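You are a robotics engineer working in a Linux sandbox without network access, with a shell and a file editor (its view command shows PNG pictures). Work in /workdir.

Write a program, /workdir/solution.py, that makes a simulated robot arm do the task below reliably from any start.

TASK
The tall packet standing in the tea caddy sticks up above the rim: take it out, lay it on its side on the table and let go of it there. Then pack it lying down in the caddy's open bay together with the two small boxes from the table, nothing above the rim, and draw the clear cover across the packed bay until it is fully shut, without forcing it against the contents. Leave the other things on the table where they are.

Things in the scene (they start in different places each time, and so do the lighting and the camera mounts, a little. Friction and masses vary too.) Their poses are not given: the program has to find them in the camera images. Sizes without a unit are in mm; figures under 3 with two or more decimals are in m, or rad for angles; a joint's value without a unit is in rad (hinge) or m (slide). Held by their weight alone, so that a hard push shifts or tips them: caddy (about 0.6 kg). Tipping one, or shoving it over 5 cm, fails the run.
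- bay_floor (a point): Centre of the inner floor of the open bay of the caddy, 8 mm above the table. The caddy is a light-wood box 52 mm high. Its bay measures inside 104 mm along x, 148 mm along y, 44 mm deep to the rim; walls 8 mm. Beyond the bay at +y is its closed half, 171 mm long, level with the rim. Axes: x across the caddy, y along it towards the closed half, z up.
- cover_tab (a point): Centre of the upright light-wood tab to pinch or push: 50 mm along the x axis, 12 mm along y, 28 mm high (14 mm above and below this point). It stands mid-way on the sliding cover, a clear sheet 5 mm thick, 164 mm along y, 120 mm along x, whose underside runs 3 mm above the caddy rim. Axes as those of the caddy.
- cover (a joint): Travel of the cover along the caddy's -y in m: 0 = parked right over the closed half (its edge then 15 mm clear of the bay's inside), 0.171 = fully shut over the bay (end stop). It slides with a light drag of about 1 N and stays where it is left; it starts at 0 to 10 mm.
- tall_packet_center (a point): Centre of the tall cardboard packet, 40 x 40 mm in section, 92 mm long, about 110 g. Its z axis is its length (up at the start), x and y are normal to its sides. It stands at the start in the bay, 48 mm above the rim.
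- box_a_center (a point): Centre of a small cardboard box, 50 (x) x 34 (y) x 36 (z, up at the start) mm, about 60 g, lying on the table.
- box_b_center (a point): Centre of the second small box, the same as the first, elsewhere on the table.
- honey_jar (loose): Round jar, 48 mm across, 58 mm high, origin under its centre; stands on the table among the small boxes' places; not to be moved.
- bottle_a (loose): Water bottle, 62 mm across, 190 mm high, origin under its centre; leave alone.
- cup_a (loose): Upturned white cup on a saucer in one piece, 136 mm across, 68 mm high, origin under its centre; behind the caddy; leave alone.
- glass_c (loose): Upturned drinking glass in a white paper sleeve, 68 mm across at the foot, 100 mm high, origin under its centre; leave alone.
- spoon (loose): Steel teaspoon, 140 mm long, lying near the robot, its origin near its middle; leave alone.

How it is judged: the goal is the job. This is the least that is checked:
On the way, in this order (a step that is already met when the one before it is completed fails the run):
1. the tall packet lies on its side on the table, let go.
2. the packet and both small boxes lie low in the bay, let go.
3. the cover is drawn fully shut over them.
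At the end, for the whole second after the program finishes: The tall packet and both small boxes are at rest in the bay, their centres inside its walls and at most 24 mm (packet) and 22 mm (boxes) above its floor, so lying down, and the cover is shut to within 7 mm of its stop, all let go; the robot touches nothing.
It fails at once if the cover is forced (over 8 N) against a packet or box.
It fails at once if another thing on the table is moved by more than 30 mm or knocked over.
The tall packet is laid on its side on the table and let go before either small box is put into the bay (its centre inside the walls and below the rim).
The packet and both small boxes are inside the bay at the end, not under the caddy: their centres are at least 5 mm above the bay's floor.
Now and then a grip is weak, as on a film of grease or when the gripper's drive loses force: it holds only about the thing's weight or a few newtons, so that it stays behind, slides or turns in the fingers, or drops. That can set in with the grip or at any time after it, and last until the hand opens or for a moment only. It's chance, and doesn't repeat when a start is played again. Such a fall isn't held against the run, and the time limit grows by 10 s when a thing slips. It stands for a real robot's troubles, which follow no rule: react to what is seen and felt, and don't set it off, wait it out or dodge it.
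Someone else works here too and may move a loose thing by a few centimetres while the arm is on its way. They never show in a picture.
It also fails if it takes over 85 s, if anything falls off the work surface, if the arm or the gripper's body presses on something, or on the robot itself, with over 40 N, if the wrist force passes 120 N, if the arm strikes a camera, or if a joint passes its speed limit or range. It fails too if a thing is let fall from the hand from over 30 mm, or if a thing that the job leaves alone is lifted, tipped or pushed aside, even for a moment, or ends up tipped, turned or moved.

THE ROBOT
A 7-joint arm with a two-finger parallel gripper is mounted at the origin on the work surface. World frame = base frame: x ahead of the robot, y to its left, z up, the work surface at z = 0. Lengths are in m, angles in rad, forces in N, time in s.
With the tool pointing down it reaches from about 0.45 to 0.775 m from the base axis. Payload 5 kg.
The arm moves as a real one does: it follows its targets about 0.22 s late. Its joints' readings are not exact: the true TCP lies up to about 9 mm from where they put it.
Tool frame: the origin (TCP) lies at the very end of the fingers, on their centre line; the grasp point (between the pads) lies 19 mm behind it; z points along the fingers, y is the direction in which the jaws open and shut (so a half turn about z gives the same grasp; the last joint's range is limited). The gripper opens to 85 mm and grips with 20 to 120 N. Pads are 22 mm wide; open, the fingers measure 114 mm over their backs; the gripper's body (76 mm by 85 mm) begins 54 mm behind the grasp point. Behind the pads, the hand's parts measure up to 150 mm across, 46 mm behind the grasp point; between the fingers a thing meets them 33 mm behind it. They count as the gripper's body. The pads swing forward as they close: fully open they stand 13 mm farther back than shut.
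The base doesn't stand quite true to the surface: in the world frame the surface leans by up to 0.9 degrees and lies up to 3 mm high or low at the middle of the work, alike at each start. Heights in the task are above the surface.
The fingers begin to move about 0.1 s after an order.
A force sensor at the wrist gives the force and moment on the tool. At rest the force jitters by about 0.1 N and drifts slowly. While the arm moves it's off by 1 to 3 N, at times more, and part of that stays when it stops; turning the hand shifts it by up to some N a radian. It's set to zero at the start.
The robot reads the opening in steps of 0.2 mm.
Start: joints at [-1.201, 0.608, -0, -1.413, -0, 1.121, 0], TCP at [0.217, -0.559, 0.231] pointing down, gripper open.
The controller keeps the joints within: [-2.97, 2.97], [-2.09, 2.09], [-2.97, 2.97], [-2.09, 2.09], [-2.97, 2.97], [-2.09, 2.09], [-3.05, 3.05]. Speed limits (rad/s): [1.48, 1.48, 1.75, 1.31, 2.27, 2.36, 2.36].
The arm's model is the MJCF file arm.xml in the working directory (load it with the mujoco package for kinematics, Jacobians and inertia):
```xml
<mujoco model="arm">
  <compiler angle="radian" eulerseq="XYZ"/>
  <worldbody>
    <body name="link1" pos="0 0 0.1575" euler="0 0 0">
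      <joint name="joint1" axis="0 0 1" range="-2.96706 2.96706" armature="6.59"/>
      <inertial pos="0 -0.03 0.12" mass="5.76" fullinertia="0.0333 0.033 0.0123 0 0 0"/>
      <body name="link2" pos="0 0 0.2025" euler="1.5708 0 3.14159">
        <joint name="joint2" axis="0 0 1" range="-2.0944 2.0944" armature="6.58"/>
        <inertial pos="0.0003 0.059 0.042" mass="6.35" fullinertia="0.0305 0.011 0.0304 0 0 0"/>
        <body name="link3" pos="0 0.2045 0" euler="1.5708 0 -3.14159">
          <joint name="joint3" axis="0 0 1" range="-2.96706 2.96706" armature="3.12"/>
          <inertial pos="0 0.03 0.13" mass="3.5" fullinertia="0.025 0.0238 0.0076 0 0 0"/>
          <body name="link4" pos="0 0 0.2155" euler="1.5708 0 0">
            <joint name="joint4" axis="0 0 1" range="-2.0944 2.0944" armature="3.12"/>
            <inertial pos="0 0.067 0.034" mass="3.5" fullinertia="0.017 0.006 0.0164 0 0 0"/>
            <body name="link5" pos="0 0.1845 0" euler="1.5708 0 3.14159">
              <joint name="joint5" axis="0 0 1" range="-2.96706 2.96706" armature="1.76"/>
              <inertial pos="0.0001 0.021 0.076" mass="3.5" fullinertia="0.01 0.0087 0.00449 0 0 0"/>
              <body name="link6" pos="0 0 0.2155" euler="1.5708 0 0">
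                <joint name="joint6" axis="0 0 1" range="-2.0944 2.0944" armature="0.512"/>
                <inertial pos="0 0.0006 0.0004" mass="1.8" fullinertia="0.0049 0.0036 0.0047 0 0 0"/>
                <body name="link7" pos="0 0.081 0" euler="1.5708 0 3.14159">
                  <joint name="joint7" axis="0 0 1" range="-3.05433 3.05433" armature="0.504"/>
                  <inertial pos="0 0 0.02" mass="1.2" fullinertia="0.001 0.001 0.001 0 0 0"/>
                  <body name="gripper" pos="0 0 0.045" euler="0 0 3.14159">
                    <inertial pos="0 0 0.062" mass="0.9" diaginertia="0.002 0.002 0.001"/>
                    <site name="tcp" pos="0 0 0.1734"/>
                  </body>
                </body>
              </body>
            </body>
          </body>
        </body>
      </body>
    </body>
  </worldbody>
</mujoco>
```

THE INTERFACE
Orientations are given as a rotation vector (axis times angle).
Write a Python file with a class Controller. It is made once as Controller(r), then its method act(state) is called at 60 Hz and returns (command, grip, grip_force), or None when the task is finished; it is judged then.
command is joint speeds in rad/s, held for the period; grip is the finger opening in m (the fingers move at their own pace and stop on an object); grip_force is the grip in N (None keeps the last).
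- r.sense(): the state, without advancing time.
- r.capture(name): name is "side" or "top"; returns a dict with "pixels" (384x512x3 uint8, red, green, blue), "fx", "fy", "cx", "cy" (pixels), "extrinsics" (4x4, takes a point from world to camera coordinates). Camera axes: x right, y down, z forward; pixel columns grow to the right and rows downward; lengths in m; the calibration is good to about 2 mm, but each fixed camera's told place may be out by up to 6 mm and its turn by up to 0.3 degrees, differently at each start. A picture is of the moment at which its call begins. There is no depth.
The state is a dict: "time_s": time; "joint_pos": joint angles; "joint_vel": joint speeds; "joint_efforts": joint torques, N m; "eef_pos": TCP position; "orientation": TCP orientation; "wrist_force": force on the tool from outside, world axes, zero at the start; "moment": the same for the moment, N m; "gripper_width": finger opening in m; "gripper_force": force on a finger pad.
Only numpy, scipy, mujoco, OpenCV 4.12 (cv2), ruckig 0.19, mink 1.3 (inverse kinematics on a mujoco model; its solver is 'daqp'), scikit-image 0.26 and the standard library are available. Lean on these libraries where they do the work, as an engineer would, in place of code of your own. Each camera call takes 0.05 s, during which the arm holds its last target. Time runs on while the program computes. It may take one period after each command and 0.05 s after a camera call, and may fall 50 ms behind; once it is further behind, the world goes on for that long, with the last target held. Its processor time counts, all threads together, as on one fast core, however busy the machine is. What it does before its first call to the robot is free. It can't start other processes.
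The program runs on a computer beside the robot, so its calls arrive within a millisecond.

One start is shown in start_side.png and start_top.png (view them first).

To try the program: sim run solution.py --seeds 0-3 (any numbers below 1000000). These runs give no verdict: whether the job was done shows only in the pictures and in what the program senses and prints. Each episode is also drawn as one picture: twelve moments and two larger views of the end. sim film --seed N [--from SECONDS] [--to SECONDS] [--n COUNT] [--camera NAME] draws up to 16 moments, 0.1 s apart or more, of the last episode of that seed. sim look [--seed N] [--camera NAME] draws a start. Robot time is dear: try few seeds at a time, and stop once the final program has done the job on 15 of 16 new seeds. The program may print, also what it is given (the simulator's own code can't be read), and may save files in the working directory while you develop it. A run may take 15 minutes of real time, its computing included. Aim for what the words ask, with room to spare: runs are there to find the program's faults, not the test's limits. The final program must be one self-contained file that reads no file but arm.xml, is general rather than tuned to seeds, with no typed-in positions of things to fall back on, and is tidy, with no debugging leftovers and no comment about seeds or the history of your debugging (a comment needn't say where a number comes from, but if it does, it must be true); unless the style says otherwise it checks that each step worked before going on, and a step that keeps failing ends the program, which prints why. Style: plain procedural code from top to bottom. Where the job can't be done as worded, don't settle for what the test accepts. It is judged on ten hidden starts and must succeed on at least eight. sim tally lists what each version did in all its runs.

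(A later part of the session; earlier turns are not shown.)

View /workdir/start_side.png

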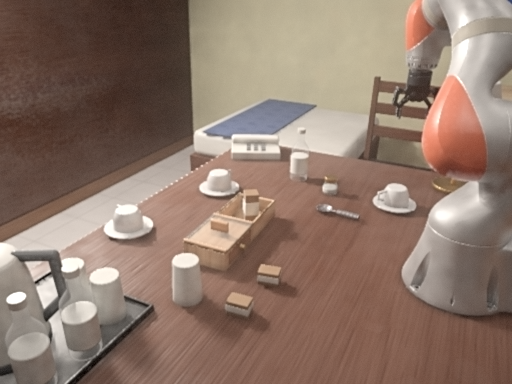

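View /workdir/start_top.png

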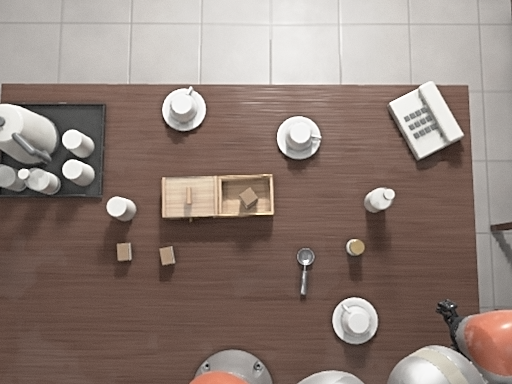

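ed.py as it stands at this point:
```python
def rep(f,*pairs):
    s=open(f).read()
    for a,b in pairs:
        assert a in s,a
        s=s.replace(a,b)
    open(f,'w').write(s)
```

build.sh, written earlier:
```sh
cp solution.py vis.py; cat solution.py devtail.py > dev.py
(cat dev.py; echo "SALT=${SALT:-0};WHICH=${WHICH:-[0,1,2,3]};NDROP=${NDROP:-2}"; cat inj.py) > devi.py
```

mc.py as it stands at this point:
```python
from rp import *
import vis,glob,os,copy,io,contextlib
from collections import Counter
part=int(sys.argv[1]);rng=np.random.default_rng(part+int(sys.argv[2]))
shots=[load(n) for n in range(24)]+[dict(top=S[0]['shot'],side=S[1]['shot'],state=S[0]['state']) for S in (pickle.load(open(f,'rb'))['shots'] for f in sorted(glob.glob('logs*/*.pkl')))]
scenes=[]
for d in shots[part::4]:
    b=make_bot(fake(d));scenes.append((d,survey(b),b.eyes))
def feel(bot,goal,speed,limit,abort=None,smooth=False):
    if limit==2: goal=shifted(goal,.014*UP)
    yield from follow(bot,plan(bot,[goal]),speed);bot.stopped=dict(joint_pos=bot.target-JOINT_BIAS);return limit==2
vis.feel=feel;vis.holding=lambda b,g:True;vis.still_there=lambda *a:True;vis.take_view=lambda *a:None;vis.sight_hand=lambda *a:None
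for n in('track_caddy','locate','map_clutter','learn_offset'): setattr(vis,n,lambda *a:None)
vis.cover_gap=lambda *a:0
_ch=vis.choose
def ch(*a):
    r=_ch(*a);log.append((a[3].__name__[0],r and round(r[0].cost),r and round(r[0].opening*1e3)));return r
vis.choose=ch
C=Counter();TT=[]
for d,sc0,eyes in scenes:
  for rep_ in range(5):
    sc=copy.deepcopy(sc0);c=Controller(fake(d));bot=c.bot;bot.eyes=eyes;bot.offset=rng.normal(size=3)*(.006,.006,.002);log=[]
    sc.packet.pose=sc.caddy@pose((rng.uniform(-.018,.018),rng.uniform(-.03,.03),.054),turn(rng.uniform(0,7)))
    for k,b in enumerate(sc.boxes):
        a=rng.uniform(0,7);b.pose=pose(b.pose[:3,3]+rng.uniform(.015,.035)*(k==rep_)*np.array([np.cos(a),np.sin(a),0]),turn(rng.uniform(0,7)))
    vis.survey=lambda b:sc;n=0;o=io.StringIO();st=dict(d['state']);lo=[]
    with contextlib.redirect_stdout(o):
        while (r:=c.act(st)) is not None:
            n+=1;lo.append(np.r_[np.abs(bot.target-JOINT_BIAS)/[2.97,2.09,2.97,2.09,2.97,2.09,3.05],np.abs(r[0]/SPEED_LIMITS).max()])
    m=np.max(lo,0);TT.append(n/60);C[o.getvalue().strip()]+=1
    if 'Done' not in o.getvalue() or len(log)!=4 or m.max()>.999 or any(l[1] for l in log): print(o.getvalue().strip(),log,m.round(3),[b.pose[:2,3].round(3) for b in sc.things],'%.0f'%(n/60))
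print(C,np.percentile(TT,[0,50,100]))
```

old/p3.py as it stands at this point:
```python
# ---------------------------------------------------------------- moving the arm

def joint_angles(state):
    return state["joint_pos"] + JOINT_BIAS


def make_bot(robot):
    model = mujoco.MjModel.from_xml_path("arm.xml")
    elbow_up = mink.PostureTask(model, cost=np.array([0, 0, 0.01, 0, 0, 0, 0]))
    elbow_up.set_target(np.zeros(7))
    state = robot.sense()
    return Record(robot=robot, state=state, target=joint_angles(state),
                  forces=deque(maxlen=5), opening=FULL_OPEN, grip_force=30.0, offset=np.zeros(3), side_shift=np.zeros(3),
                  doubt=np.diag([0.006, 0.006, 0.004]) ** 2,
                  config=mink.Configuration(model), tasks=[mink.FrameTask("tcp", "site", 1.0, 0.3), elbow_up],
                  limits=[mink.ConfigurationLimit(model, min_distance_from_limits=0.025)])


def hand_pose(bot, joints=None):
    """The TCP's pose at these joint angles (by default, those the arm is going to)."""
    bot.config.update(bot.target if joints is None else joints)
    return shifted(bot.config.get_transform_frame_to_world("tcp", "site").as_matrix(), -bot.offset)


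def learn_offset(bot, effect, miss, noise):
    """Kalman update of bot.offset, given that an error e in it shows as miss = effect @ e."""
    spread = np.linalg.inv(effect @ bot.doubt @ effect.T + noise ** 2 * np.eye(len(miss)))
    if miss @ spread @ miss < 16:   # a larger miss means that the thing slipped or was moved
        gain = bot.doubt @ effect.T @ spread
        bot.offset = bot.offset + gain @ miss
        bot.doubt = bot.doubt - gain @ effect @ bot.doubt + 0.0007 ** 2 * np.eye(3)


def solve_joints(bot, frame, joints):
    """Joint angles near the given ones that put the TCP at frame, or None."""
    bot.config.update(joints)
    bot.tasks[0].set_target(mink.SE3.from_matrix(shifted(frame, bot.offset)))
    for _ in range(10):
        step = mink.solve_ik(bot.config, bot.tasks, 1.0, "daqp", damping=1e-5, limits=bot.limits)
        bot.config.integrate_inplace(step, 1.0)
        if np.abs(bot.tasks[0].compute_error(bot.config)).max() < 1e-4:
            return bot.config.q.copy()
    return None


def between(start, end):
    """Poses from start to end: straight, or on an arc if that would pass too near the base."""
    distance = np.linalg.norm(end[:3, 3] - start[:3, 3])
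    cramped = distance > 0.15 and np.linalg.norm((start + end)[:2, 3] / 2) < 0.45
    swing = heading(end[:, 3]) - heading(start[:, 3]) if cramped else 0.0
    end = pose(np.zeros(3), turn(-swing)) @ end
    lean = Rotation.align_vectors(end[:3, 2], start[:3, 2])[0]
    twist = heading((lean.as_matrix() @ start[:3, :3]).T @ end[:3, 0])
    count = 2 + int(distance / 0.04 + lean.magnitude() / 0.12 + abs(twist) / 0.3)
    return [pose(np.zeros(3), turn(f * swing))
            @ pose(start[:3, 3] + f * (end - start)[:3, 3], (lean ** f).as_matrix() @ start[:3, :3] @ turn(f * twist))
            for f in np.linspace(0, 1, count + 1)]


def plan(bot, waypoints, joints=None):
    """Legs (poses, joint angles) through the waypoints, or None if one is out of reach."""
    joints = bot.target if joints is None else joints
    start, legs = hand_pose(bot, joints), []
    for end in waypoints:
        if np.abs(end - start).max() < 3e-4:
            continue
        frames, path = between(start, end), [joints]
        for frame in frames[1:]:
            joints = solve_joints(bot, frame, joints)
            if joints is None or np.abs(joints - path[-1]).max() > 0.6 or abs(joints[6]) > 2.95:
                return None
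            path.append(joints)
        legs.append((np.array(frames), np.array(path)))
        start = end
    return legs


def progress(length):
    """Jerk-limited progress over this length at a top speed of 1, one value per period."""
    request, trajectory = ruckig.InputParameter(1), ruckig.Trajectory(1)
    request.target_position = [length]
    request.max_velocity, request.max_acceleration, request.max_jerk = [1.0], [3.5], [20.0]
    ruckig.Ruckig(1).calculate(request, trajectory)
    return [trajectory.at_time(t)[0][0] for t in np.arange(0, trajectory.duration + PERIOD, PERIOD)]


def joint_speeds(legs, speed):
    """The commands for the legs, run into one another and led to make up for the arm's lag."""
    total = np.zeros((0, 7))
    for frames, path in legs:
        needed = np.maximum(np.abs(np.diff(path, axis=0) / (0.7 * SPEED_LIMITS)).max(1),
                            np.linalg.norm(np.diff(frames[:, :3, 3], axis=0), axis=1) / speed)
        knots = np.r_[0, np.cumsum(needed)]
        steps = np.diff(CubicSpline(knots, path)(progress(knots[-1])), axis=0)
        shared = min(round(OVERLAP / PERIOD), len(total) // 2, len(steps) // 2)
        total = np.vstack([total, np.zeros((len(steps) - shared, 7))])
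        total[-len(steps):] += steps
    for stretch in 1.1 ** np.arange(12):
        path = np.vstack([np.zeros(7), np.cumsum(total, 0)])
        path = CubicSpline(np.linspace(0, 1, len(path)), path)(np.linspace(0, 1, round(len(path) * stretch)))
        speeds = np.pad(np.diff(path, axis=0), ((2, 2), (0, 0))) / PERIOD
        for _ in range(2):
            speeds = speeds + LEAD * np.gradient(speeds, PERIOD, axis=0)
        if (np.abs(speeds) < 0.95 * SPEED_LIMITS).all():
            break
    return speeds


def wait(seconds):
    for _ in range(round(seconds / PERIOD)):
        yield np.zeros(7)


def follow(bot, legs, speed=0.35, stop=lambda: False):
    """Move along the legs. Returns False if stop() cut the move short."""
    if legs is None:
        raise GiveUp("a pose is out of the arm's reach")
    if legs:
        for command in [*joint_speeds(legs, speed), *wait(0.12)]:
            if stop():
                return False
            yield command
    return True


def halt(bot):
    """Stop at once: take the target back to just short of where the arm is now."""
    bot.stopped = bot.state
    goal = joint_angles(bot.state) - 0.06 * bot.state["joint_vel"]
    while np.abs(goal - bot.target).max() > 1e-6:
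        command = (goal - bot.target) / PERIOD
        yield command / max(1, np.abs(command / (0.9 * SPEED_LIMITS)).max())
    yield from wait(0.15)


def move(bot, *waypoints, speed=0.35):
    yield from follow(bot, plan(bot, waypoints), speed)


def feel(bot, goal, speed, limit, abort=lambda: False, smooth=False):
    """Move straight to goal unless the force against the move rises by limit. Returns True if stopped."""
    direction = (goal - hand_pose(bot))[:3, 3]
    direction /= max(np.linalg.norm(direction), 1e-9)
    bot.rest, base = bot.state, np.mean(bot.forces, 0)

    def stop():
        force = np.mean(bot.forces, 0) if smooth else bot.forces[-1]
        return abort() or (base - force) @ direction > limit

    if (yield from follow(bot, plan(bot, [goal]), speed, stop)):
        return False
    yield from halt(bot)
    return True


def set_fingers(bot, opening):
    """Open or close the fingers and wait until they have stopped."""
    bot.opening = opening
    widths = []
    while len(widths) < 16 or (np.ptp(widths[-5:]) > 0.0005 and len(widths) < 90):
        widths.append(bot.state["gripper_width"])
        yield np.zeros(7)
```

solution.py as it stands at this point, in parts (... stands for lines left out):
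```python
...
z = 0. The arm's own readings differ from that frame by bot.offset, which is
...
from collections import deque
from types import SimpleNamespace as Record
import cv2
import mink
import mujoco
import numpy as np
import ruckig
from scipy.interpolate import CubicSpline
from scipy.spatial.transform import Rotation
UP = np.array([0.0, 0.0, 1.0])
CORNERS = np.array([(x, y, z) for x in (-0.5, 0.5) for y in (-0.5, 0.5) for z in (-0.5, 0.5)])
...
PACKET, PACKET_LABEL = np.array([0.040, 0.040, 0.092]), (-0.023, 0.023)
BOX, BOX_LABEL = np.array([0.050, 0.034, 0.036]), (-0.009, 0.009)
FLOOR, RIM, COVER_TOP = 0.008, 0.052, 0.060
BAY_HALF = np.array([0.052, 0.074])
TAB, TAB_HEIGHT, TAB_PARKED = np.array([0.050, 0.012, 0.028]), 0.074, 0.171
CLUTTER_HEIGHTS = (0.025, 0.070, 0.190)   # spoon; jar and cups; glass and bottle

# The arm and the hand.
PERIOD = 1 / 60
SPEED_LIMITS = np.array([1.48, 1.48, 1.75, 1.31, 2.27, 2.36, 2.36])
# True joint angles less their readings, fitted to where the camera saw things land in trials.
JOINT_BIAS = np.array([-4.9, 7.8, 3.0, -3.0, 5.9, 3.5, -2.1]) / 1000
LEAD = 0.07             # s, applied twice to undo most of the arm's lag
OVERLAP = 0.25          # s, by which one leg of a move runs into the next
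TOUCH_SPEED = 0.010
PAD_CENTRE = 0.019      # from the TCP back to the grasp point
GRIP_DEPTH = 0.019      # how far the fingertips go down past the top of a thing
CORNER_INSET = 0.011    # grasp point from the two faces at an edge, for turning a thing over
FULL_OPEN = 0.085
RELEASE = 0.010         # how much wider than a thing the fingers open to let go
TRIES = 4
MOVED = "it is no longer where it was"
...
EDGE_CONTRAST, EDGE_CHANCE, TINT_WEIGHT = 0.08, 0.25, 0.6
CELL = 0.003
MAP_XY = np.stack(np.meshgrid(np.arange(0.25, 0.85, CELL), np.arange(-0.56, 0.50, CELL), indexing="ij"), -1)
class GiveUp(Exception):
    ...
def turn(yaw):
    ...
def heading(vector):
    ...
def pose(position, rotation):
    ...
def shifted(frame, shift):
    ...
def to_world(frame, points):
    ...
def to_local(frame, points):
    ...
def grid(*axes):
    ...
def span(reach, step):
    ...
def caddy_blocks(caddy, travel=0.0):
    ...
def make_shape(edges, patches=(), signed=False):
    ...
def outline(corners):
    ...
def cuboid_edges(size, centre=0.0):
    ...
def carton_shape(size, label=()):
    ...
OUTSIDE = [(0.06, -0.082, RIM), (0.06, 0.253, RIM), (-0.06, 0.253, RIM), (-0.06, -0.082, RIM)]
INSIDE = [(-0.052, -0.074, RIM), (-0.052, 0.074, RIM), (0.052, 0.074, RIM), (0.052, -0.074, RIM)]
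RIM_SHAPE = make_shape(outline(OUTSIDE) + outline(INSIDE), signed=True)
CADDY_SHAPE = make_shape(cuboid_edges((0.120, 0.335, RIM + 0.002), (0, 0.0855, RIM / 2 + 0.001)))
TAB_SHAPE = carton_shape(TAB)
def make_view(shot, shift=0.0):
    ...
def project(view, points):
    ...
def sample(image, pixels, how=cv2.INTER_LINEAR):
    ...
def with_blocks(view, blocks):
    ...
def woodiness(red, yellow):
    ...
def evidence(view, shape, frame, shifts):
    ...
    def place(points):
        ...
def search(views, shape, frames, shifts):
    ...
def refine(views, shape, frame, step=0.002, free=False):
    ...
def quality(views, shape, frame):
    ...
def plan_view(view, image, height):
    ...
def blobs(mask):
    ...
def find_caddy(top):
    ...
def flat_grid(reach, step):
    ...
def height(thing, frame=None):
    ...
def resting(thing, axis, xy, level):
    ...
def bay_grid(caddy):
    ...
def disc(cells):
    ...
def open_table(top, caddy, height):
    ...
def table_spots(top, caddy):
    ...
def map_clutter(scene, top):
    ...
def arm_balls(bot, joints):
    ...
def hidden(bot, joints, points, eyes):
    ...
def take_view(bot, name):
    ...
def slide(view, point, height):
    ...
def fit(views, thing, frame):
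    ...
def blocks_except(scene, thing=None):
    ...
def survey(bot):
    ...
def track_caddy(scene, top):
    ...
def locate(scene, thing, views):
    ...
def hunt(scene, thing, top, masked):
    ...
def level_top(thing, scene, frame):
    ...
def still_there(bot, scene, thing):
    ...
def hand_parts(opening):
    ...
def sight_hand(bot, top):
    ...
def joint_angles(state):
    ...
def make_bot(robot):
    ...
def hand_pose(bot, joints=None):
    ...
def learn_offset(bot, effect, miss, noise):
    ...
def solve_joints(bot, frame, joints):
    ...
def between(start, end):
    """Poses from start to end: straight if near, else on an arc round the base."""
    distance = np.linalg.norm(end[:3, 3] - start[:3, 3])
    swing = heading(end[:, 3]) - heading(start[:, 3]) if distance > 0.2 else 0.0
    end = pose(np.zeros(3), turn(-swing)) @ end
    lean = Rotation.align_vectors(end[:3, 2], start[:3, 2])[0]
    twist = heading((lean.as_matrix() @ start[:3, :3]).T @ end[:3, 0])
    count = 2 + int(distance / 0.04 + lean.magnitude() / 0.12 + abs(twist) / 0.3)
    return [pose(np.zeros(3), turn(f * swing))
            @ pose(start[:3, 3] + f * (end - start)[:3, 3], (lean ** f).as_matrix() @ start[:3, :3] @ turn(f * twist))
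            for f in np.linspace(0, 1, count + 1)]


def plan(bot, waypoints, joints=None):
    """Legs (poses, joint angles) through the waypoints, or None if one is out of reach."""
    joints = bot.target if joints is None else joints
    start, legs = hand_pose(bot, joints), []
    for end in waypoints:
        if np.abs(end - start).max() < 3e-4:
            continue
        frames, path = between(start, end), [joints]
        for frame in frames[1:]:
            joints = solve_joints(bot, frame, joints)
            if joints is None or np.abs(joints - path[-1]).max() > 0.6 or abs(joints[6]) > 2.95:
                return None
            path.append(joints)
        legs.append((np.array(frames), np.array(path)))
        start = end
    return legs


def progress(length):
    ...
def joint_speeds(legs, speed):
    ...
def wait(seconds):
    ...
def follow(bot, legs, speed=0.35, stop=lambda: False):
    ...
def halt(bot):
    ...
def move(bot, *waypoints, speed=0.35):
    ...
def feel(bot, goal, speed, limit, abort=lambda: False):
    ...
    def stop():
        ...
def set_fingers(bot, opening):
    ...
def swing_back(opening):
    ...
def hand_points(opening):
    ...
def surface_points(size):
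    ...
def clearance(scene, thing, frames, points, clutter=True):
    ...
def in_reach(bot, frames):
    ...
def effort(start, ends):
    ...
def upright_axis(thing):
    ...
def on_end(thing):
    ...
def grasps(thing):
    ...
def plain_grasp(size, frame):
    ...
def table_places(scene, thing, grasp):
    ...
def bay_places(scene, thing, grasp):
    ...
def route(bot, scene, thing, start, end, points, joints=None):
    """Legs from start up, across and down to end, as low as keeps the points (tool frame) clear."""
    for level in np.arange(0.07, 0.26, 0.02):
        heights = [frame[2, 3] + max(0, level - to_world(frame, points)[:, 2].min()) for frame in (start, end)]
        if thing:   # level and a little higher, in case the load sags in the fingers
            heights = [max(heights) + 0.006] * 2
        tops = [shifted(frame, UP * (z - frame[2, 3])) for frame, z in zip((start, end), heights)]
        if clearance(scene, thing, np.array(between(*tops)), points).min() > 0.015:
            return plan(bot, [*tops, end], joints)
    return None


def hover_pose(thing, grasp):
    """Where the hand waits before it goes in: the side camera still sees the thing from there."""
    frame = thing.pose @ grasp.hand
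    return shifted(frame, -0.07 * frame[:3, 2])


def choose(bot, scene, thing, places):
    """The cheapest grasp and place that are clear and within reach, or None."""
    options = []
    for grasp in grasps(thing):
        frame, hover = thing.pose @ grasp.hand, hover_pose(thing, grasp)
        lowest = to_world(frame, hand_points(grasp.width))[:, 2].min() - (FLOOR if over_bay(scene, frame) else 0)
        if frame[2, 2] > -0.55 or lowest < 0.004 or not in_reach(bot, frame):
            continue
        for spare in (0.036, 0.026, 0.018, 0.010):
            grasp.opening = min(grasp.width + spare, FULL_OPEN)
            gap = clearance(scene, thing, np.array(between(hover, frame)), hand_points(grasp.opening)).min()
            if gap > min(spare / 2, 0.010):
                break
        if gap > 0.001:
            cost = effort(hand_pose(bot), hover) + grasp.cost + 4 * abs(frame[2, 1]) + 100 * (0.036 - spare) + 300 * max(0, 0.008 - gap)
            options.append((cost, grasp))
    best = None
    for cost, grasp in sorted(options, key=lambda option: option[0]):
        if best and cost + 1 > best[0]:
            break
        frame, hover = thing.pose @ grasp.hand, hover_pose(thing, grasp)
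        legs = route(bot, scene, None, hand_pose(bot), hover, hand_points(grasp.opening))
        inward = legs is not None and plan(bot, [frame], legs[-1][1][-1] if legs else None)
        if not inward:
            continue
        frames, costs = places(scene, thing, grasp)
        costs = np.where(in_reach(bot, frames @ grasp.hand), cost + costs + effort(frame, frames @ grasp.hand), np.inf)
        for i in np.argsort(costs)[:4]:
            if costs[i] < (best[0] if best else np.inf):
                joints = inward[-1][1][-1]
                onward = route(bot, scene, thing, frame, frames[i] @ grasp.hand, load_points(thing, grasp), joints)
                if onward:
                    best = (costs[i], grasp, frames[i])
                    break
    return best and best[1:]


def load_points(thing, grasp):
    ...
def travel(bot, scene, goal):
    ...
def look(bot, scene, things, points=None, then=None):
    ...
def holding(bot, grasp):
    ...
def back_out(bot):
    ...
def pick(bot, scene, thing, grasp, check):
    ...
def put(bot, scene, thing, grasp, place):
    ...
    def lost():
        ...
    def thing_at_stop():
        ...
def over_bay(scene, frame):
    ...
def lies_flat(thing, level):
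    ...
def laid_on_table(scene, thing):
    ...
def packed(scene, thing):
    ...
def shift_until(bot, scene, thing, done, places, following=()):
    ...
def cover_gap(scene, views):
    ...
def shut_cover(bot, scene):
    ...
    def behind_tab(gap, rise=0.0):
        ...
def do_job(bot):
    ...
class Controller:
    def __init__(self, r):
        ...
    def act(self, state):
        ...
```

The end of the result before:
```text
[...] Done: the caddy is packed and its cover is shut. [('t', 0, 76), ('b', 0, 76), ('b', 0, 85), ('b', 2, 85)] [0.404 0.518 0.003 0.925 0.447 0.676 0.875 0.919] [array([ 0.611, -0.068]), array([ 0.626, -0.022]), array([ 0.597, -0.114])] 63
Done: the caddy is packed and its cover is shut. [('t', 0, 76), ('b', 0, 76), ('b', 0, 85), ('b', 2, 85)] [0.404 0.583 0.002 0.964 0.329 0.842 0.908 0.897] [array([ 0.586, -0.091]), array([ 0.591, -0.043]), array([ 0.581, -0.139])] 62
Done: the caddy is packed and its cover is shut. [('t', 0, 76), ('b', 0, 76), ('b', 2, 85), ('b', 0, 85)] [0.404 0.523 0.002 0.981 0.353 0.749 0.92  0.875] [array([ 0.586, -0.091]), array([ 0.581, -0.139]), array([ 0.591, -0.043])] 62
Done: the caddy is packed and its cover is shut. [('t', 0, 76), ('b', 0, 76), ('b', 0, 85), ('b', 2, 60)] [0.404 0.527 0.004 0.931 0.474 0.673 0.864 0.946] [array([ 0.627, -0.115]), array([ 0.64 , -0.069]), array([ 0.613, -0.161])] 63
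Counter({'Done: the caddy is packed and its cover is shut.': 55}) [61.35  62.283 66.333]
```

```bash
cd /workdir; cat >> mc.py <<'E'
E
python - <<'E'
s=open('/workdir/mc.py').read()
s=s.replace("    m=np.max(lo,0)","""    if 'Done' not in o.getvalue():
        t=sc.packet;print('q',bot.target,bot.offset)
        for g in grasps(t):
            if g.cost: continue
            f=t.pose@g.hand;h=hover_pose(t,g);print(in_reach(bot,f),clearance(sc,t,np.array(between(h,f)),hand_points(.076)).min(),route(bot,sc,None,hand_pose(bot),h,hand_points(.076)) is None,bot.config.q)
    m=np.max(lo,0)""").replace(" or any(l[1] for l in log)","")
open('/workdir/mc.py','w').write(s)
E
export OMP_NUM_THREADS=1 OPENBLAS_NUM_THREADS=1; for k in 0 1 2 3; do python mc.py $k $((k==1?0:10)) > ds$k.txt 2>&1 & done; wait; cat ds?.txt | cut -c1-330
```

```text
Counter({'Done: the caddy is packed and its cover is shut.': 60}) [60.55  62.117 64.7  ]
q [ 0.406  0.832  0.001 -1.942 -0.901  0.977  2.732] [-0.01   0.008 -0.   ]
True 0.03511561 True [ 0.086  0.573 -0.    -2.069 -0.627  0.628  0.466]
True 0.03511561 True [ 0.052  0.562 -0.    -2.069 -0.571  0.608  2.112]
Stopped: there is no clear way to take the packet. [('t', 0, 76), ('b', None, None), ('t', None, None)] [0.404 0.573 0.002 0.963 0.351 0.846 0.925 0.892] [array([ 0.427, -0.105]), array([0.42 , 0.313]), array([0.407, 0.149])] 13
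Counter({'Done: the caddy is packed and its cover is shut.': 59, 'Stopped: there is no clear way to take the packet.': 1}) [12.733 62.775 64.733]
q [ 0.392  0.832  0.001 -1.953 -0.918  0.967  2.739] [-0.011  0.001 -0.002]
True 0.030706884 True [ 0.103  0.59  -0.    -2.069 -0.686  0.645  0.691]
True 0.030706884 True [ 0.103  0.59  -0.    -2.069 -0.686  0.645  2.262]
Stopped: there is no clear way to take the packet. [('t', 0, 76), ('b', None, None), ('t', None, None)] [0.404 0.522 0.002 0.967 0.358 0.768 0.928 0.895] [array([ 0.427, -0.105]), array([0.396, 0.348]), array([ 0.477, -0.356])] 13
Counter({'Done: the caddy is packed and its cover is shut.': 59, 'Stopped: there is no clear way to take the packet.': 1}) [12.917 62.367 64.467]
Counter({'Done: the caddy is packed and its cover is shut.': 55}) [61.433 62.483 64.133]
```

```bash
cd /workdir; python - <<'E'
from ed import rep
f='solution.py'
rep(f,("""    return [pose(np.zeros(3), turn(f * swing))
            @ pose(start[:3, 3] + f * (end - start)[:3, 3], (lean ** f).as_matrix() @ start[:3, :3] @ turn(f * twist))
            for f in np.linspace(0, 1, count + 1)]
""","""    frames = []
    for f in np.linspace(0, 1, count + 1):
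        frame = pose(start[:3, 3] + f * (end - start)[:3, 3], (lean ** f).as_matrix() @ start[:3, :3] @ turn(f * twist))
        frames.append(pose(np.zeros(3), turn(f * swing)) @ frame)
    frames = np.array(frames)
    wrists = (frames[:, :3, 3] - WRIST_BACK * frames[:, :3, 2]) * (1, 1, 0)
    radii = np.linalg.norm(wrists, axis=1, keepdims=True)
    frames[:, :3, 3] += wrists * (min(radii[0, 0], radii[-1, 0], 0.45) / radii - 1).clip(0)
    return frames
"""),('''straight, or on an arc if that would pass too near the base."""''','''straight, but curving where the wrist would come too near the base."""'''),
("np.array(between(*tops))","between(*tops)"),("np.array(between(hover, frame))","between(hover, frame)"),("legs.append((np.array(frames), np.array(path)))","legs.append((frames, np.array(path)))"),
("    wrist = np.array([frames[..., :3, 3] + bot.offset - back * frames[..., :3, 2] - 0.36 * UP for back in (0.30, 0.37)])\n",
 "    tcp = frames[..., :3, 3] + bot.offset - SHOULDER_HEIGHT * UP\n    wrist = np.array([tcp - (WRIST_BACK + back) * frames[..., :3, 2] for back in (0, HOVER)])\n"),
("-0.07 * frame[:3, 2]","-HOVER * frame[:3, 2]"),
("LEAD = 0.07 ","SHOULDER_HEIGHT = 0.36\nWRIST_BACK = 0.30       # from the TCP back to the wrist's centre\nHOVER = 0.07            # how far short of a grasp the hand waits\nLEAD = 0.07 "))
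E
sh build.sh; export OMP_NUM_THREADS=1 OPENBLAS_NUM_THREADS=1; for k in 0 1 2 3; do python mc.py $k $((k==1?0:10)) > ds$k.txt 2>&1 & done; wait; cat ds?.txt | cut -c1-330; awk 'length>120{print FILENAME": "FNR": "length}' solution.py; sed -n '/^def find_caddy/,/^def bay_places/p' solution.py | head -420
```

```text
Counter({'Done: the caddy is packed and its cover is shut.': 60}) [60.55  62.175 65.5  ]
Counter({'Done: the caddy is packed and its cover is shut.': 60}) [61.2   62.775 65.967]
Counter({'Done: the caddy is packed and its cover is shut.': 60}) [61.083 62.375 65.967]
Counter({'Done: the caddy is packed and its cover is shut.': 55}) [61.45  62.5   65.167]
solution.py: 350: 128
solution.py: 532: 135
solution.py: 553: 131
solution.py: 555: 133
solution.py: 633: 127
solution.py: 653: 121
solution.py: 843: 126
solution.py: 886: 132
solution.py: 904: 133
solution.py: 1147: 121
solution.py: 1165: 128
def find_caddy(top):
    """The caddy's pose: origin on the table under the bay's centre."""
    light, red, yellow = np.moveaxis(plan_view(top, top.colour, RIM), -1, 0)
    wood = (woodiness(red, yellow) > 0.03) & (red + yellow > 0.12) & (light > np.median(light) + 0.1)
    wood = cv2.morphologyEx(wood.astype(np.uint8), cv2.MORPH_CLOSE, np.ones((3, 3)))
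    centre, sides, angle = cv2.minAreaRect(blobs(wood)[0].astype(np.float32))
    yaw = np.radians(angle) + (np.pi / 2 if sides[0] > sides[1] else 0)
    guesses = [pose((*centre, 0), turn(yaw + flip + tweak)) @ pose((0, -CADDY_MIDDLE, 0), np.eye(3))
               for flip in (0, np.pi) for tweak in span(0.06, 0.02)]
    _, caddy = search([top], RIM_SHAPE, guesses, flat_grid(0.015, 0.003))[0]
    return refine([top], RIM_SHAPE, caddy)[1]


def flat_grid(reach, step):
    return grid(span(reach, step), span(reach, step), [0])


def height(thing, frame=None):
    """How tall the thing is as it lies, or would be in the given pose."""
    return np.abs((thing.pose if frame is None else frame)[2, :3]) @ thing.size


def resting(thing, axis, xy, level):
    """The thing's poses on a surface at this level, with this axis up, in steps of yaw."""
    rotation = np.roll(np.eye(3), 2 - axis, 0)
    sides = np.delete(thing.size, axis)
    yaws = np.arange(0, np.pi / 2 if sides[0] == sides[1] else np.pi, 0.009 / sides.max())
    return [pose((*xy, level + thing.size[axis] / 2), turn(yaw) @ rotation) for yaw in yaws]


def bay_grid(caddy):
    return grid(span(0.036, 0.003), span(0.057, 0.003), [0]) @ caddy[:3, :3].T


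def disc(cells):
    return cv2.getStructuringElement(cv2.MORPH_ELLIPSE, (cells, cells))


def open_table(top, caddy, height):
    """The map cells that neither the caddy nor the arm hides."""
    block = (caddy @ pose((0, CADDY_MIDDLE, COVER_TOP / 2), np.eye(3)), np.array([0.130, 0.340, COVER_TOP]))
    covered = plan_view(top, with_blocks(top, [block]).depth, height) < 8
    return cv2.dilate(covered.astype(np.uint8), disc(5)) == 0


def table_spots(top, caddy):
    """The cardboard-coloured patches on the table as (centre, strength of colour), the strongest first."""
    _, red, yellow = np.moveaxis(plan_view(top, top.colour, 0.04), -1, 0)
    wood = woodiness(red, yellow)
    seen = open_table(top, caddy, 0.04)
    wood -= np.median(wood[seen])
    mask = (wood > 0.04) & (red + yellow > 0.2) & seen
    count, labels, stats, _ = cv2.connectedComponentsWithStats(cv2.morphologyEx(mask.astype(np.uint8), cv2.MORPH_OPEN, disc(5)))
    spots = [(MAP_XY[labels == i].mean(0), np.percentile(wood[labels == i], 80))
             for i in range(1, count) if 40 < stats[i, cv2.CC_STAT_AREA] < 900]
    return sorted(spots, key=lambda spot: -spot[1])


def map_clutter(scene, top):
    """Map what must be left alone: scene.clutter holds, for each of CLUTTER_HEIGHTS, the distance to it."""
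    red = plan_view(top, top.colour, 0)[..., 1]
    seen = open_table(with_blocks(top, [(t.pose, t.size + 0.01) for t in scene.things]), scene.caddy, 0)
    seen &= cv2.dilate((plan_view(top, top.depth, 0) < 8).astype(np.uint8), disc(25)) == 0
    grey = cv2.morphologyEx(((red < 0.55 * np.median(red[seen])) & seen).astype(np.uint8), cv2.MORPH_OPEN, disc(3))
    scene.grey = grey = np.where(seen, grey, scene.grey).astype(np.uint8)
    for xy, strength in table_spots(top, scene.caddy)[:1]:
        if strength > 0.85 * scene.gold:
            scene.jar = slide(top, np.r_[xy, 0.04], 0.055)[:2]
    wide = cv2.morphologyEx(grey, cv2.MORPH_OPEN, disc(13))
    count, labels, stats, _ = cv2.connectedComponentsWithStats(wide)
    middle, tall = np.zeros_like(seen), np.zeros_like(seen)
    for i in range(1, count):
        area = stats[i, cv2.CC_STAT_AREA] * CELL ** 2
        if area > 0.003:
            (tall if area < 0.011 else middle)[labels == i] = True
    middle |= np.linalg.norm(MAP_XY - scene.jar, axis=-1) < 0.026
    scene.clutter = [cv2.distanceTransform((mask == 0).astype(np.uint8), cv2.DIST_L2, 5) * CELL
                     for mask in (grey, middle, tall)]


def arm_balls(bot, joints):
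    """Balls (centre, radius) that cover the arm and the hand."""
    frame = hand_pose(bot, joints)
    shoulder, elbow, wrist = bot.config.data.xpos[[2, 4, 6]] - bot.offset
    tip, palm = to_world(frame, [(0, 0, -0.03), (0, 0, -0.09)])
    limbs = [(shoulder, elbow, 0.10, 0.09), (elbow, wrist, 0.09, 0.09), (wrist, palm, 0.085, 0.04)]
    balls = [(a + (b - a) * f, ra + (rb - ra) * f) for a, b, ra, rb in limbs for f in np.linspace(0, 1, 7)]
    balls += [((tip + palm) / 2 + side * (bot.opening / 2 + 0.012) * frame[:3, 1], 0.024) for side in (-1, 1)]
    balls += [(tip + side * (bot.opening / 2 + 0.007) * frame[:3, 1], 0.016) for side in (-1, 1)]
    return balls


def hidden(bot, joints, points, eyes):
    """Would the arm, at these joint angles, hide any of the points from a camera at one of the eyes?"""
    centres, radii = map(np.array, zip(*arm_balls(bot, joints)))
    for eye in eyes:
        rays, offsets = eye - points, centres[:, None] - points
        along = ((offsets * rays).sum(-1) / (rays * rays).sum(-1)).clip(0, 1)
        if (np.linalg.norm(offsets - along[..., None] * rays, axis=-1) < radii[:, None]).any():
            return True
    return False


def take_view(bot, name):
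    """A new picture, with what the arm hides marked in it."""
    joints = joint_angles(bot.robot.sense())
    view = make_view(bot.robot.capture(name), bot.side_shift if name == "side" else 0.0)
    for centre, radius in arm_balls(bot, joints):
        column, row, depth = project(view, centre)
        if depth > 0.2:
            cv2.circle(view.depth, (round(column), round(row)), round(radius / depth * view.focal[0]), depth, -1)
    return view


def slide(view, point, height):
    """Where the camera's ray through the point is at this height."""
    eye = view.frame[:3, 3]
    return eye + (point - eye) * (height - eye[2]) / (point - eye)[..., 2:]


def fit(views, thing, frame):
    """Polish a resting thing's pose: its yaw from both cameras, its place from the top one."""
    _, frame = refine(views, thing.shape, frame)
    for step in (0.001, 0.0004):
        _, frame = search(views[:1], thing.shape, [frame], flat_grid(2 * step, step))[0]
    return frame


def blocks_except(scene, thing=None):
    return caddy_blocks(scene.caddy) + [(t.pose, t.size) for t in scene.things if t is not thing]


def survey(bot):
    """Find everything from the start pose, and line the side camera up with the top one."""
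    top, side = take_view(bot, "top"), take_view(bot, "side")
    bot.eyes = [top.frame[:3, 3], side.frame[:3, 3]]
    caddy = find_caddy(top)
    if quality([top], RIM_SHAPE, caddy) < 0.4:
        raise GiveUp("the caddy cannot be found")

    packet = Record(name="the packet", astray=False, missed=[], size=PACKET, shape=carton_shape(PACKET, PACKET_LABEL))
    boxes = []
    spots = table_spots(top, caddy)
    for xy, _ in spots[1:]:   # the strongest colour is the jar's gold lid
        box = Record(astray=False, missed=[], size=BOX, shape=carton_shape(BOX, BOX_LABEL))
        _, box.pose = search([top], box.shape, resting(box, 2, xy, 0), flat_grid(0.012, 0.003))[0]
        box.score, box.pose = refine([top], box.shape, box.pose)
        boxes.append(box)
    boxes = sorted(boxes, key=lambda box: -box.score)[:2]
    if len(boxes) < 2:
        raise GiveUp("the two small boxes cannot be found")
    for box, name in zip(boxes, ("one box", "the other box")):
        box.name = name

    marks = [(CADDY_SHAPE, caddy)] + [(box.shape, box.pose) for box in boxes]
    for reach, step in ((0.021, 0.003), (0.003, 0.001)):
        shifts = grid(span(reach, step), span(reach, step), span(reach, 3 * step)) @ side.frame[:3, :3].T
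        scores = sum(evidence(side, shape, frame, shifts - bot.side_shift)[0] for shape, frame in marks)
        bot.side_shift = bot.side_shift - shifts[scores.argmax()]
    side.frame = shifted(side.frame, bot.side_shift)

    views = [with_blocks(view, caddy_blocks(caddy)) for view in (top, side)]
    _, packet.pose = search(views, packet.shape, resting(packet, 2, caddy[:2, 3], FLOOR), bay_grid(caddy))[0]
    packet.pose = fit(views, packet, packet.pose)
    if quality(views, packet.shape, packet.pose) < 0.12:
        raise GiveUp("the packet cannot be found in the bay")

    for box in boxes:
        box.pose = fit(views, box, box.pose)

    scene = Record(caddy=caddy, packet=packet, boxes=boxes, things=[packet] + boxes, gold=spots[0][1], grey=0)
    map_clutter(scene, top)
    return scene


def track_caddy(scene, top):
    """Follow the caddy, and what is in it, if it has been shifted."""
    _, caddy = refine([top], RIM_SHAPE, search([top], RIM_SHAPE, [scene.caddy], flat_grid(0.045, 0.003))[0][1])
    before, after = (quality([top], RIM_SHAPE, frame) for frame in (scene.caddy, caddy))
    if after > max(0.4, before + 0.04):
        for thing in scene.things:
            if over_bay(scene, thing.pose):
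                thing.pose = caddy @ np.linalg.inv(scene.caddy) @ thing.pose
        scene.caddy = caddy


def locate(scene, thing, views):
    """Update the thing's pose: near where it should be, failing that wherever it may have got to."""
    masked = [with_blocks(view, blocks_except(scene, thing)) for view in views]
    thing.astray = thing.astray or not lies_square(scene, thing, thing.pose)
    if not thing.astray:
        near = [pose(thing.pose[:3, 3], turn(yaw) @ thing.pose[:3, :3]) for yaw in span(0.14, 0.07)]
        shifts = flat_grid(0.015 if over_bay(scene, thing.pose) else 0.039, 0.003)
        frame = fit(masked, thing, search(masked, thing.shape, near, shifts)[0][1])
        thing.astray = quality(masked[:1], thing.shape, frame) < 0.42
    if thing.astray:
        frame = hunt(scene, thing, views, masked)
        if frame is None or quality(masked, thing.shape, frame) < 0.12:
            raise GiveUp(f"{thing.name} cannot be found")
    thing.pose, thing.astray = frame, False


def hunt(scene, thing, views, masked):
    """Search for a thing that was dropped or moved: it may lie any way up, or lean on something."""
    top, others = views[0], [t.pose[:3, 3] for t in scene.things if t is not thing]
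    cells = thing.pose[:3, 3] * (1, 1, 0) + flat_grid(0.12, 0.004)
    x, y, _ = to_local(scene.caddy, cells).T
    at_caddy = (np.abs(x) < 0.09) & (np.abs(y - CADDY_MIDDLE) < 0.20)
    close = np.linalg.norm((cells - thing.pose[:3, 3])[:, :2], axis=1) < 0.045
    regions = [(cells[at_caddy], 0.02), (cells[close & ~at_caddy], 0)]
    for xy, _ in table_spots(top, scene.caddy):
        if min(np.linalg.norm(xy - spot[:2]) for spot in others + [scene.jar, thing.pose[:, 3]]) > 0.025:
            regions.append((np.r_[xy, 0] + flat_grid(thing.size.max() / 2 - 0.008, 0.004), 0))

    # The top camera alone proposes places, whatever the height.
    seeds = []
    for cells, level in regions:
        for other in others:
            cells = cells[np.linalg.norm((cells - other)[:, :2], axis=1) > 0.015]
        cells = cells[np.linalg.norm(cells[:, :2] - scene.jar, axis=1) > 0.032]
        if not len(cells):
            continue
        warmth = sample(top.colour, project(top, cells + (level + 0.04) * UP)[None])[0, :, 1:].sum(1)
        middle, whitest = cells.mean(0), cells[np.argsort(warmth)[:200]]
        for axis in np.unique(thing.size, return_index=True)[1]:
            groups = [resting(thing, axis, middle[:2], level)]
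            if axis != 2 and thing is scene.packet:   # aslant, it looks much shorter
                slant = [pose(np.zeros(3), Rotation.from_rotvec((0, angle, 0)).as_matrix()) for angle in (-0.7, 0.7)]
                groups.append([frame @ tilt for frame in groups[0] for tilt in slant])
            for frames in groups:
                seeds += search([top], thing.shape, frames, (cells if axis == 2 else whitest) - middle)[:3]
    seeds = [frame for _, frame in sorted(seeds, key=lambda seed: -seed[0])[:8]]

    # Each is then fitted in both cameras: lying flat, and raised or tilted if it could stay so.
    tilts = Rotation.from_rotvec(np.unique(np.vstack([np.outer(span(0.7, 0.35), axis) for axis in np.eye(3)[:2]]), axis=0)).as_matrix()
    flat, leaning = [], []
    for seed in seeds:
        centre = slide(top, seed[:3, 3], floor_under(scene, seed) + height(thing, seed) / 2)
        frame = pose(centre, seed[:3, :3])
        if lies_square(scene, thing, frame):
            frame = fit(masked, thing, search(masked, thing.shape, [frame], flat_grid(0.006, 0.003))[0][1])
            if clearance(scene, thing, frame[None], surface_points(thing.size), clutter=False)[0] > -0.004:
                flat.append(frame)
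        ray = np.array([slide(top, centre, z) - centre for z in np.arange(centre[2] - 0.007, 0.095, 0.007)])
        yaw = turn(heading(seed[:3, np.abs(seed[2, :3]).argmin()]))
        frames = [pose(centre, yaw @ tilt @ yaw.T @ seed[:3, :3]) for tilt in tilts]
        leaning += search(masked, thing.shape, frames, (ray[:, None] + flat_grid(0.008, 0.004)).reshape(-1, 3))[:3]
    leaning = [frame for _, frame in sorted(leaning, key=lambda item: -item[0])]
    leaning = [refine(masked, thing.shape, frame, 0.003, free=True)[1] for frame in leaning[:4]] + leaning
    leaning = [frame for frame in settled(scene, thing, leaning) if not lies_square(scene, thing, frame)]
    leaning = [refine(masked, thing.shape, frame, 0.001, free=True)[1] for _, frame in
               search(masked, thing.shape, leaning, flat_grid(0.002, 0.002))[:3]]

    def support(frame):
        """The evidence for the thing at this pose, and for what it would leave visible of the others."""
        trial = Record(caddy=scene.caddy, things=[Record(**{**vars(t), "pose": frame}) if t is thing else t for t in scene.things])
        return sum(evidence(with_blocks(view, blocks_except(trial, t)), t.shape, t.pose, np.zeros((1, 3)))[0, 0]
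                   for t in trial.things if np.linalg.norm((t.pose - thing.pose)[:2, 3]) < 0.25 or t.pose is frame for view in views)

    scored = [(support(frame) + bonus, frame) for frames, bonus in ((flat, 12), (leaning, 0)) for frame in frames
              if all(np.linalg.norm((frame - missed)[:3, 3]) > 0.01 for missed in thing.missed)]
    return max(scored, key=lambda item: item[0])[1] if scored else None


def settled(scene, thing, frames):
    """Where the thing would come to rest from each pose, in a small simulation of the caddy and its contents."""
    spec = mujoco.MjSpec()
    spec.option.timestep = 0.004
    spec.worldbody.add_geom(type=mujoco.mjtGeom.mjGEOM_PLANE, size=[1, 1, 1])
    floor = (shifted(scene.caddy, FLOOR / 2 * UP), np.r_[2 * BAY_HALF, FLOOR])
    for frame, size in blocks_except(scene, thing) + [floor]:
        quat, position = np.split(mink.SE3.from_matrix(frame).wxyz_xyz, [4])
        spec.worldbody.add_geom(type=mujoco.mjtGeom.mjGEOM_BOX, size=size / 2, pos=position, quat=quat)
    body = spec.worldbody.add_body()
    body.add_freejoint()
    body.add_geom(type=mujoco.mjtGeom.mjGEOM_BOX, size=thing.size / 2)
    model = spec.compile()
    for frame in frames:
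        data = mujoco.MjData(model)
        data.qpos[:] = np.roll(mink.SE3.from_matrix(frame).wxyz_xyz, 3)
        for _ in range(15):
            mujoco.mj_step(model, data, 8)
            data.qvel[:] *= 0.5
        yield pose(data.xpos[1], data.xmat[1].reshape(3, 3))


def floor_under(scene, frame):
    return FLOOR if over_bay(scene, frame) else 0.0


def lies_square(scene, thing, frame):
    """Does the thing, at this pose, rest with a whole face on the table or on the bay's floor?"""
    upright = thing.size[np.abs(frame[2, :3]).argmax()]
    return frame[2, 3] + height(thing, frame) / 2 < floor_under(scene, frame) + upright + 0.003


def still_there(bot, scene, thing):
    """Does the side camera, which sees under the hand, show the thing where it was?"""
    side = with_blocks(take_view(bot, "side"), blocks_except(scene, thing))
    shifts = flat_grid(0.051, 0.003)
    scores, most = evidence(side, thing.shape, thing.pose, shifts)
    near = np.linalg.norm(shifts, axis=1) < 0.0095
    return scores[near].max() > max(scores.max() - 1, 0.05 * most[near].mean() - 2)


def hand_parts(opening):
    """The hand as convex parts, each a set of points in the tool frame."""
    half, tip = opening / 2, -swing_back(opening)
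    drive = 0.68 - 0.8 * opening / FULL_OPEN
    crank = (0.0306 + 0.0318 * np.cos(drive), -0.108 + 0.0318 * np.sin(drive))
    knuckle, root = (half + 0.0255, tip - 0.051), (half + 0.0077, tip - 0.0445)
    links = [((0.0306, -0.108), crank, 0.011, 0.006), (crank, knuckle, 0.011, 0.006), (knuckle, root, 0.011, 0.006),
             ((0.0132, -0.102), root, 0.019, 0.005)]
    ring = np.array([(np.cos(a), np.sin(a)) for a in np.arange(12) * np.pi / 6])
    parts = [np.array([(x, *((np.array(end) + radius * spoke) * (side, 1)))
                       for end in ends for spoke in ring for x in (-wide, wide)])
             for *ends, wide, radius in links for side in (-1, 1)]
    palm = CORNERS * (0.050, 0.060, 0.03) - 0.104 * UP
    parts += [CORNERS * (0.022, 0.006, 0.038) + (0, side * (half + 0.003), tip - 0.019) for side in (-1, 1)]
    return parts + [palm, np.array([(*(0.0375 * spoke), z) for spoke in ring for z in (-0.115, -0.19)])]


def sight_hand(bot, top):
    """Where the top camera sees the dark grey outline of the tilted hand, less where the arm says it is."""
    frame = hand_pose(bot, joint_angles(bot.state))
    middle = to_world(frame, -0.09 * UP)
    cells = grid(span(0.125, 0.001), span(0.125, 0.001), [0]).reshape(251, 251, 3)
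    light, red, yellow = np.moveaxis(sample(top.colour, project(top, middle + cells)), -1, 0)
    light = light - np.median(plan_view(top, top.colour, 0)[..., 0])
    grey = np.interp(red + yellow, (0.04, 0.24), (1, 0)) * np.interp(light, (0.1, 0.4), (1, 0))
    grey = np.maximum(grey, np.interp(light, (-0.8, -0.5), (1, 0)))
    outline = np.zeros((201, 201), np.uint8)
    for part in hand_parts(bot.state["gripper_width"]):
        flat = (slide(top, to_world(frame, part), middle[2]) - middle)[:, 1::-1] / 0.001 + 100
        cv2.fillConvexPoly(outline, cv2.convexHull(np.round(flat * 16).astype(np.int32)), 1, shift=4)
    pattern = cv2.GaussianBlur(outline.astype(np.float32), (0, 0), 2) - cv2.GaussianBlur(outline.astype(np.float32), (0, 0), 6)
    forward = frame[:3, 2] / np.linalg.norm(frame[:2, 2])
    pattern *= cells[25:-25, 25:-25] @ forward > -0.045
    scores = cv2.matchTemplate(grey.astype(np.float32), pattern, cv2.TM_CCORR) / (pattern * outline).sum()
    row, column = np.unravel_index(scores.argmax(), scores.shape)
    return cells[100 + row, 100 + column] if scores.max() > 0.22 else None


# ---------------------------------------------------------------- moving the arm

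def joint_angles(state):
    return state["joint_pos"] + JOINT_BIAS


def make_bot(robot):
    model = mujoco.MjModel.from_xml_path("arm.xml")
    elbow_up = mink.PostureTask(model, cost=np.array([0, 0, 0.01, 0, 0, 0, 0]))
    elbow_up.set_target(np.zeros(7))
    state = robot.sense()
    return Record(robot=robot, state=state, target=joint_angles(state),
                  forces=deque(maxlen=5), opening=FULL_OPEN, grip_force=30.0, offset=np.zeros(3), side_shift=np.zeros(3),
                  doubt=np.diag([0.006, 0.006, 0.004]) ** 2,
                  config=mink.Configuration(model), tasks=[mink.FrameTask("tcp", "site", 1.0, 0.3), elbow_up],
                  limits=[mink.ConfigurationLimit(model, min_distance_from_limits=0.025)])


def hand_pose(bot, joints=None):
    """The TCP's pose at these joint angles (by default, those the arm is going to)."""
    bot.config.update(bot.target if joints is None else joints)
    return shifted(bot.config.get_transform_frame_to_world("tcp", "site").as_matrix(), -bot.offset)


def learn_offset(bot, effect, miss, noise):
    """Kalman update of bot.offset, given that an error e in it shows as miss = effect @ e."""
    spread = np.linalg.inv(effect @ bot.doubt @ effect.T + noise ** 2 * np.eye(len(miss)))
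    if miss @ spread @ miss < 16:   # a larger miss means that the thing slipped or was moved
        gain = bot.doubt @ effect.T @ spread
        bot.offset = bot.offset + gain @ miss
        bot.doubt = bot.doubt - gain @ effect @ bot.doubt + 0.0007 ** 2 * np.eye(3)


def solve_joints(bot, frame, joints):
    """Joint angles near the given ones that put the TCP at frame, or None."""
    bot.config.update(joints)
    bot.tasks[0].set_target(mink.SE3.from_matrix(shifted(frame, bot.offset)))
    for _ in range(10):
        step = mink.solve_ik(bot.config, bot.tasks, 1.0, "daqp", damping=1e-5, limits=bot.limits)
        bot.config.integrate_inplace(step, 1.0)
        if np.abs(bot.tasks[0].compute_error(bot.config)).max() < 1e-4:
            return bot.config.q.copy()
    return None


def between(start, end):
    """Poses from start to end: straight, but curving where the wrist would come too near the base."""
    distance = np.linalg.norm(end[:3, 3] - start[:3, 3])
    cramped = distance > 0.15 and np.linalg.norm((start + end)[:2, 3] / 2) < 0.45
    swing = heading(end[:, 3]) - heading(start[:, 3]) if cramped else 0.0
    end = pose(np.zeros(3), turn(-swing)) @ end
    lean = Rotation.align_vectors(end[:3, 2], start[:3, 2])[0]
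    twist = heading((lean.as_matrix() @ start[:3, :3]).T @ end[:3, 0])
    count = 2 + int(distance / 0.04 + lean.magnitude() / 0.12 + abs(twist) / 0.3)
    frames = []
    for f in np.linspace(0, 1, count + 1):
        frame = pose(start[:3, 3] + f * (end - start)[:3, 3], (lean ** f).as_matrix() @ start[:3, :3] @ turn(f * twist))
        frames.append(pose(np.zeros(3), turn(f * swing)) @ frame)
    frames = np.array(frames)
    wrists = (frames[:, :3, 3] - WRIST_BACK * frames[:, :3, 2]) * (1, 1, 0)
    radii = np.linalg.norm(wrists, axis=1, keepdims=True)
    frames[:, :3, 3] += wrists * (min(radii[0, 0], radii[-1, 0], 0.45) / radii - 1).clip(0)
    return frames


def plan(bot, waypoints, joints=None):
    """Legs (poses, joint angles) through the waypoints, or None if one is out of reach."""
    joints = bot.target if joints is None else joints
    start, legs = hand_pose(bot, joints), []
    for end in waypoints:
        if np.abs(end - start).max() < 3e-4:
            continue
        frames, path = between(start, end), [joints]
        for frame in frames[1:]:
            joints = solve_joints(bot, frame, joints)
            if joints is None or np.abs(joints - path[-1]).max() > 0.6 or abs(joints[6]) > 2.95:
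                return None
```

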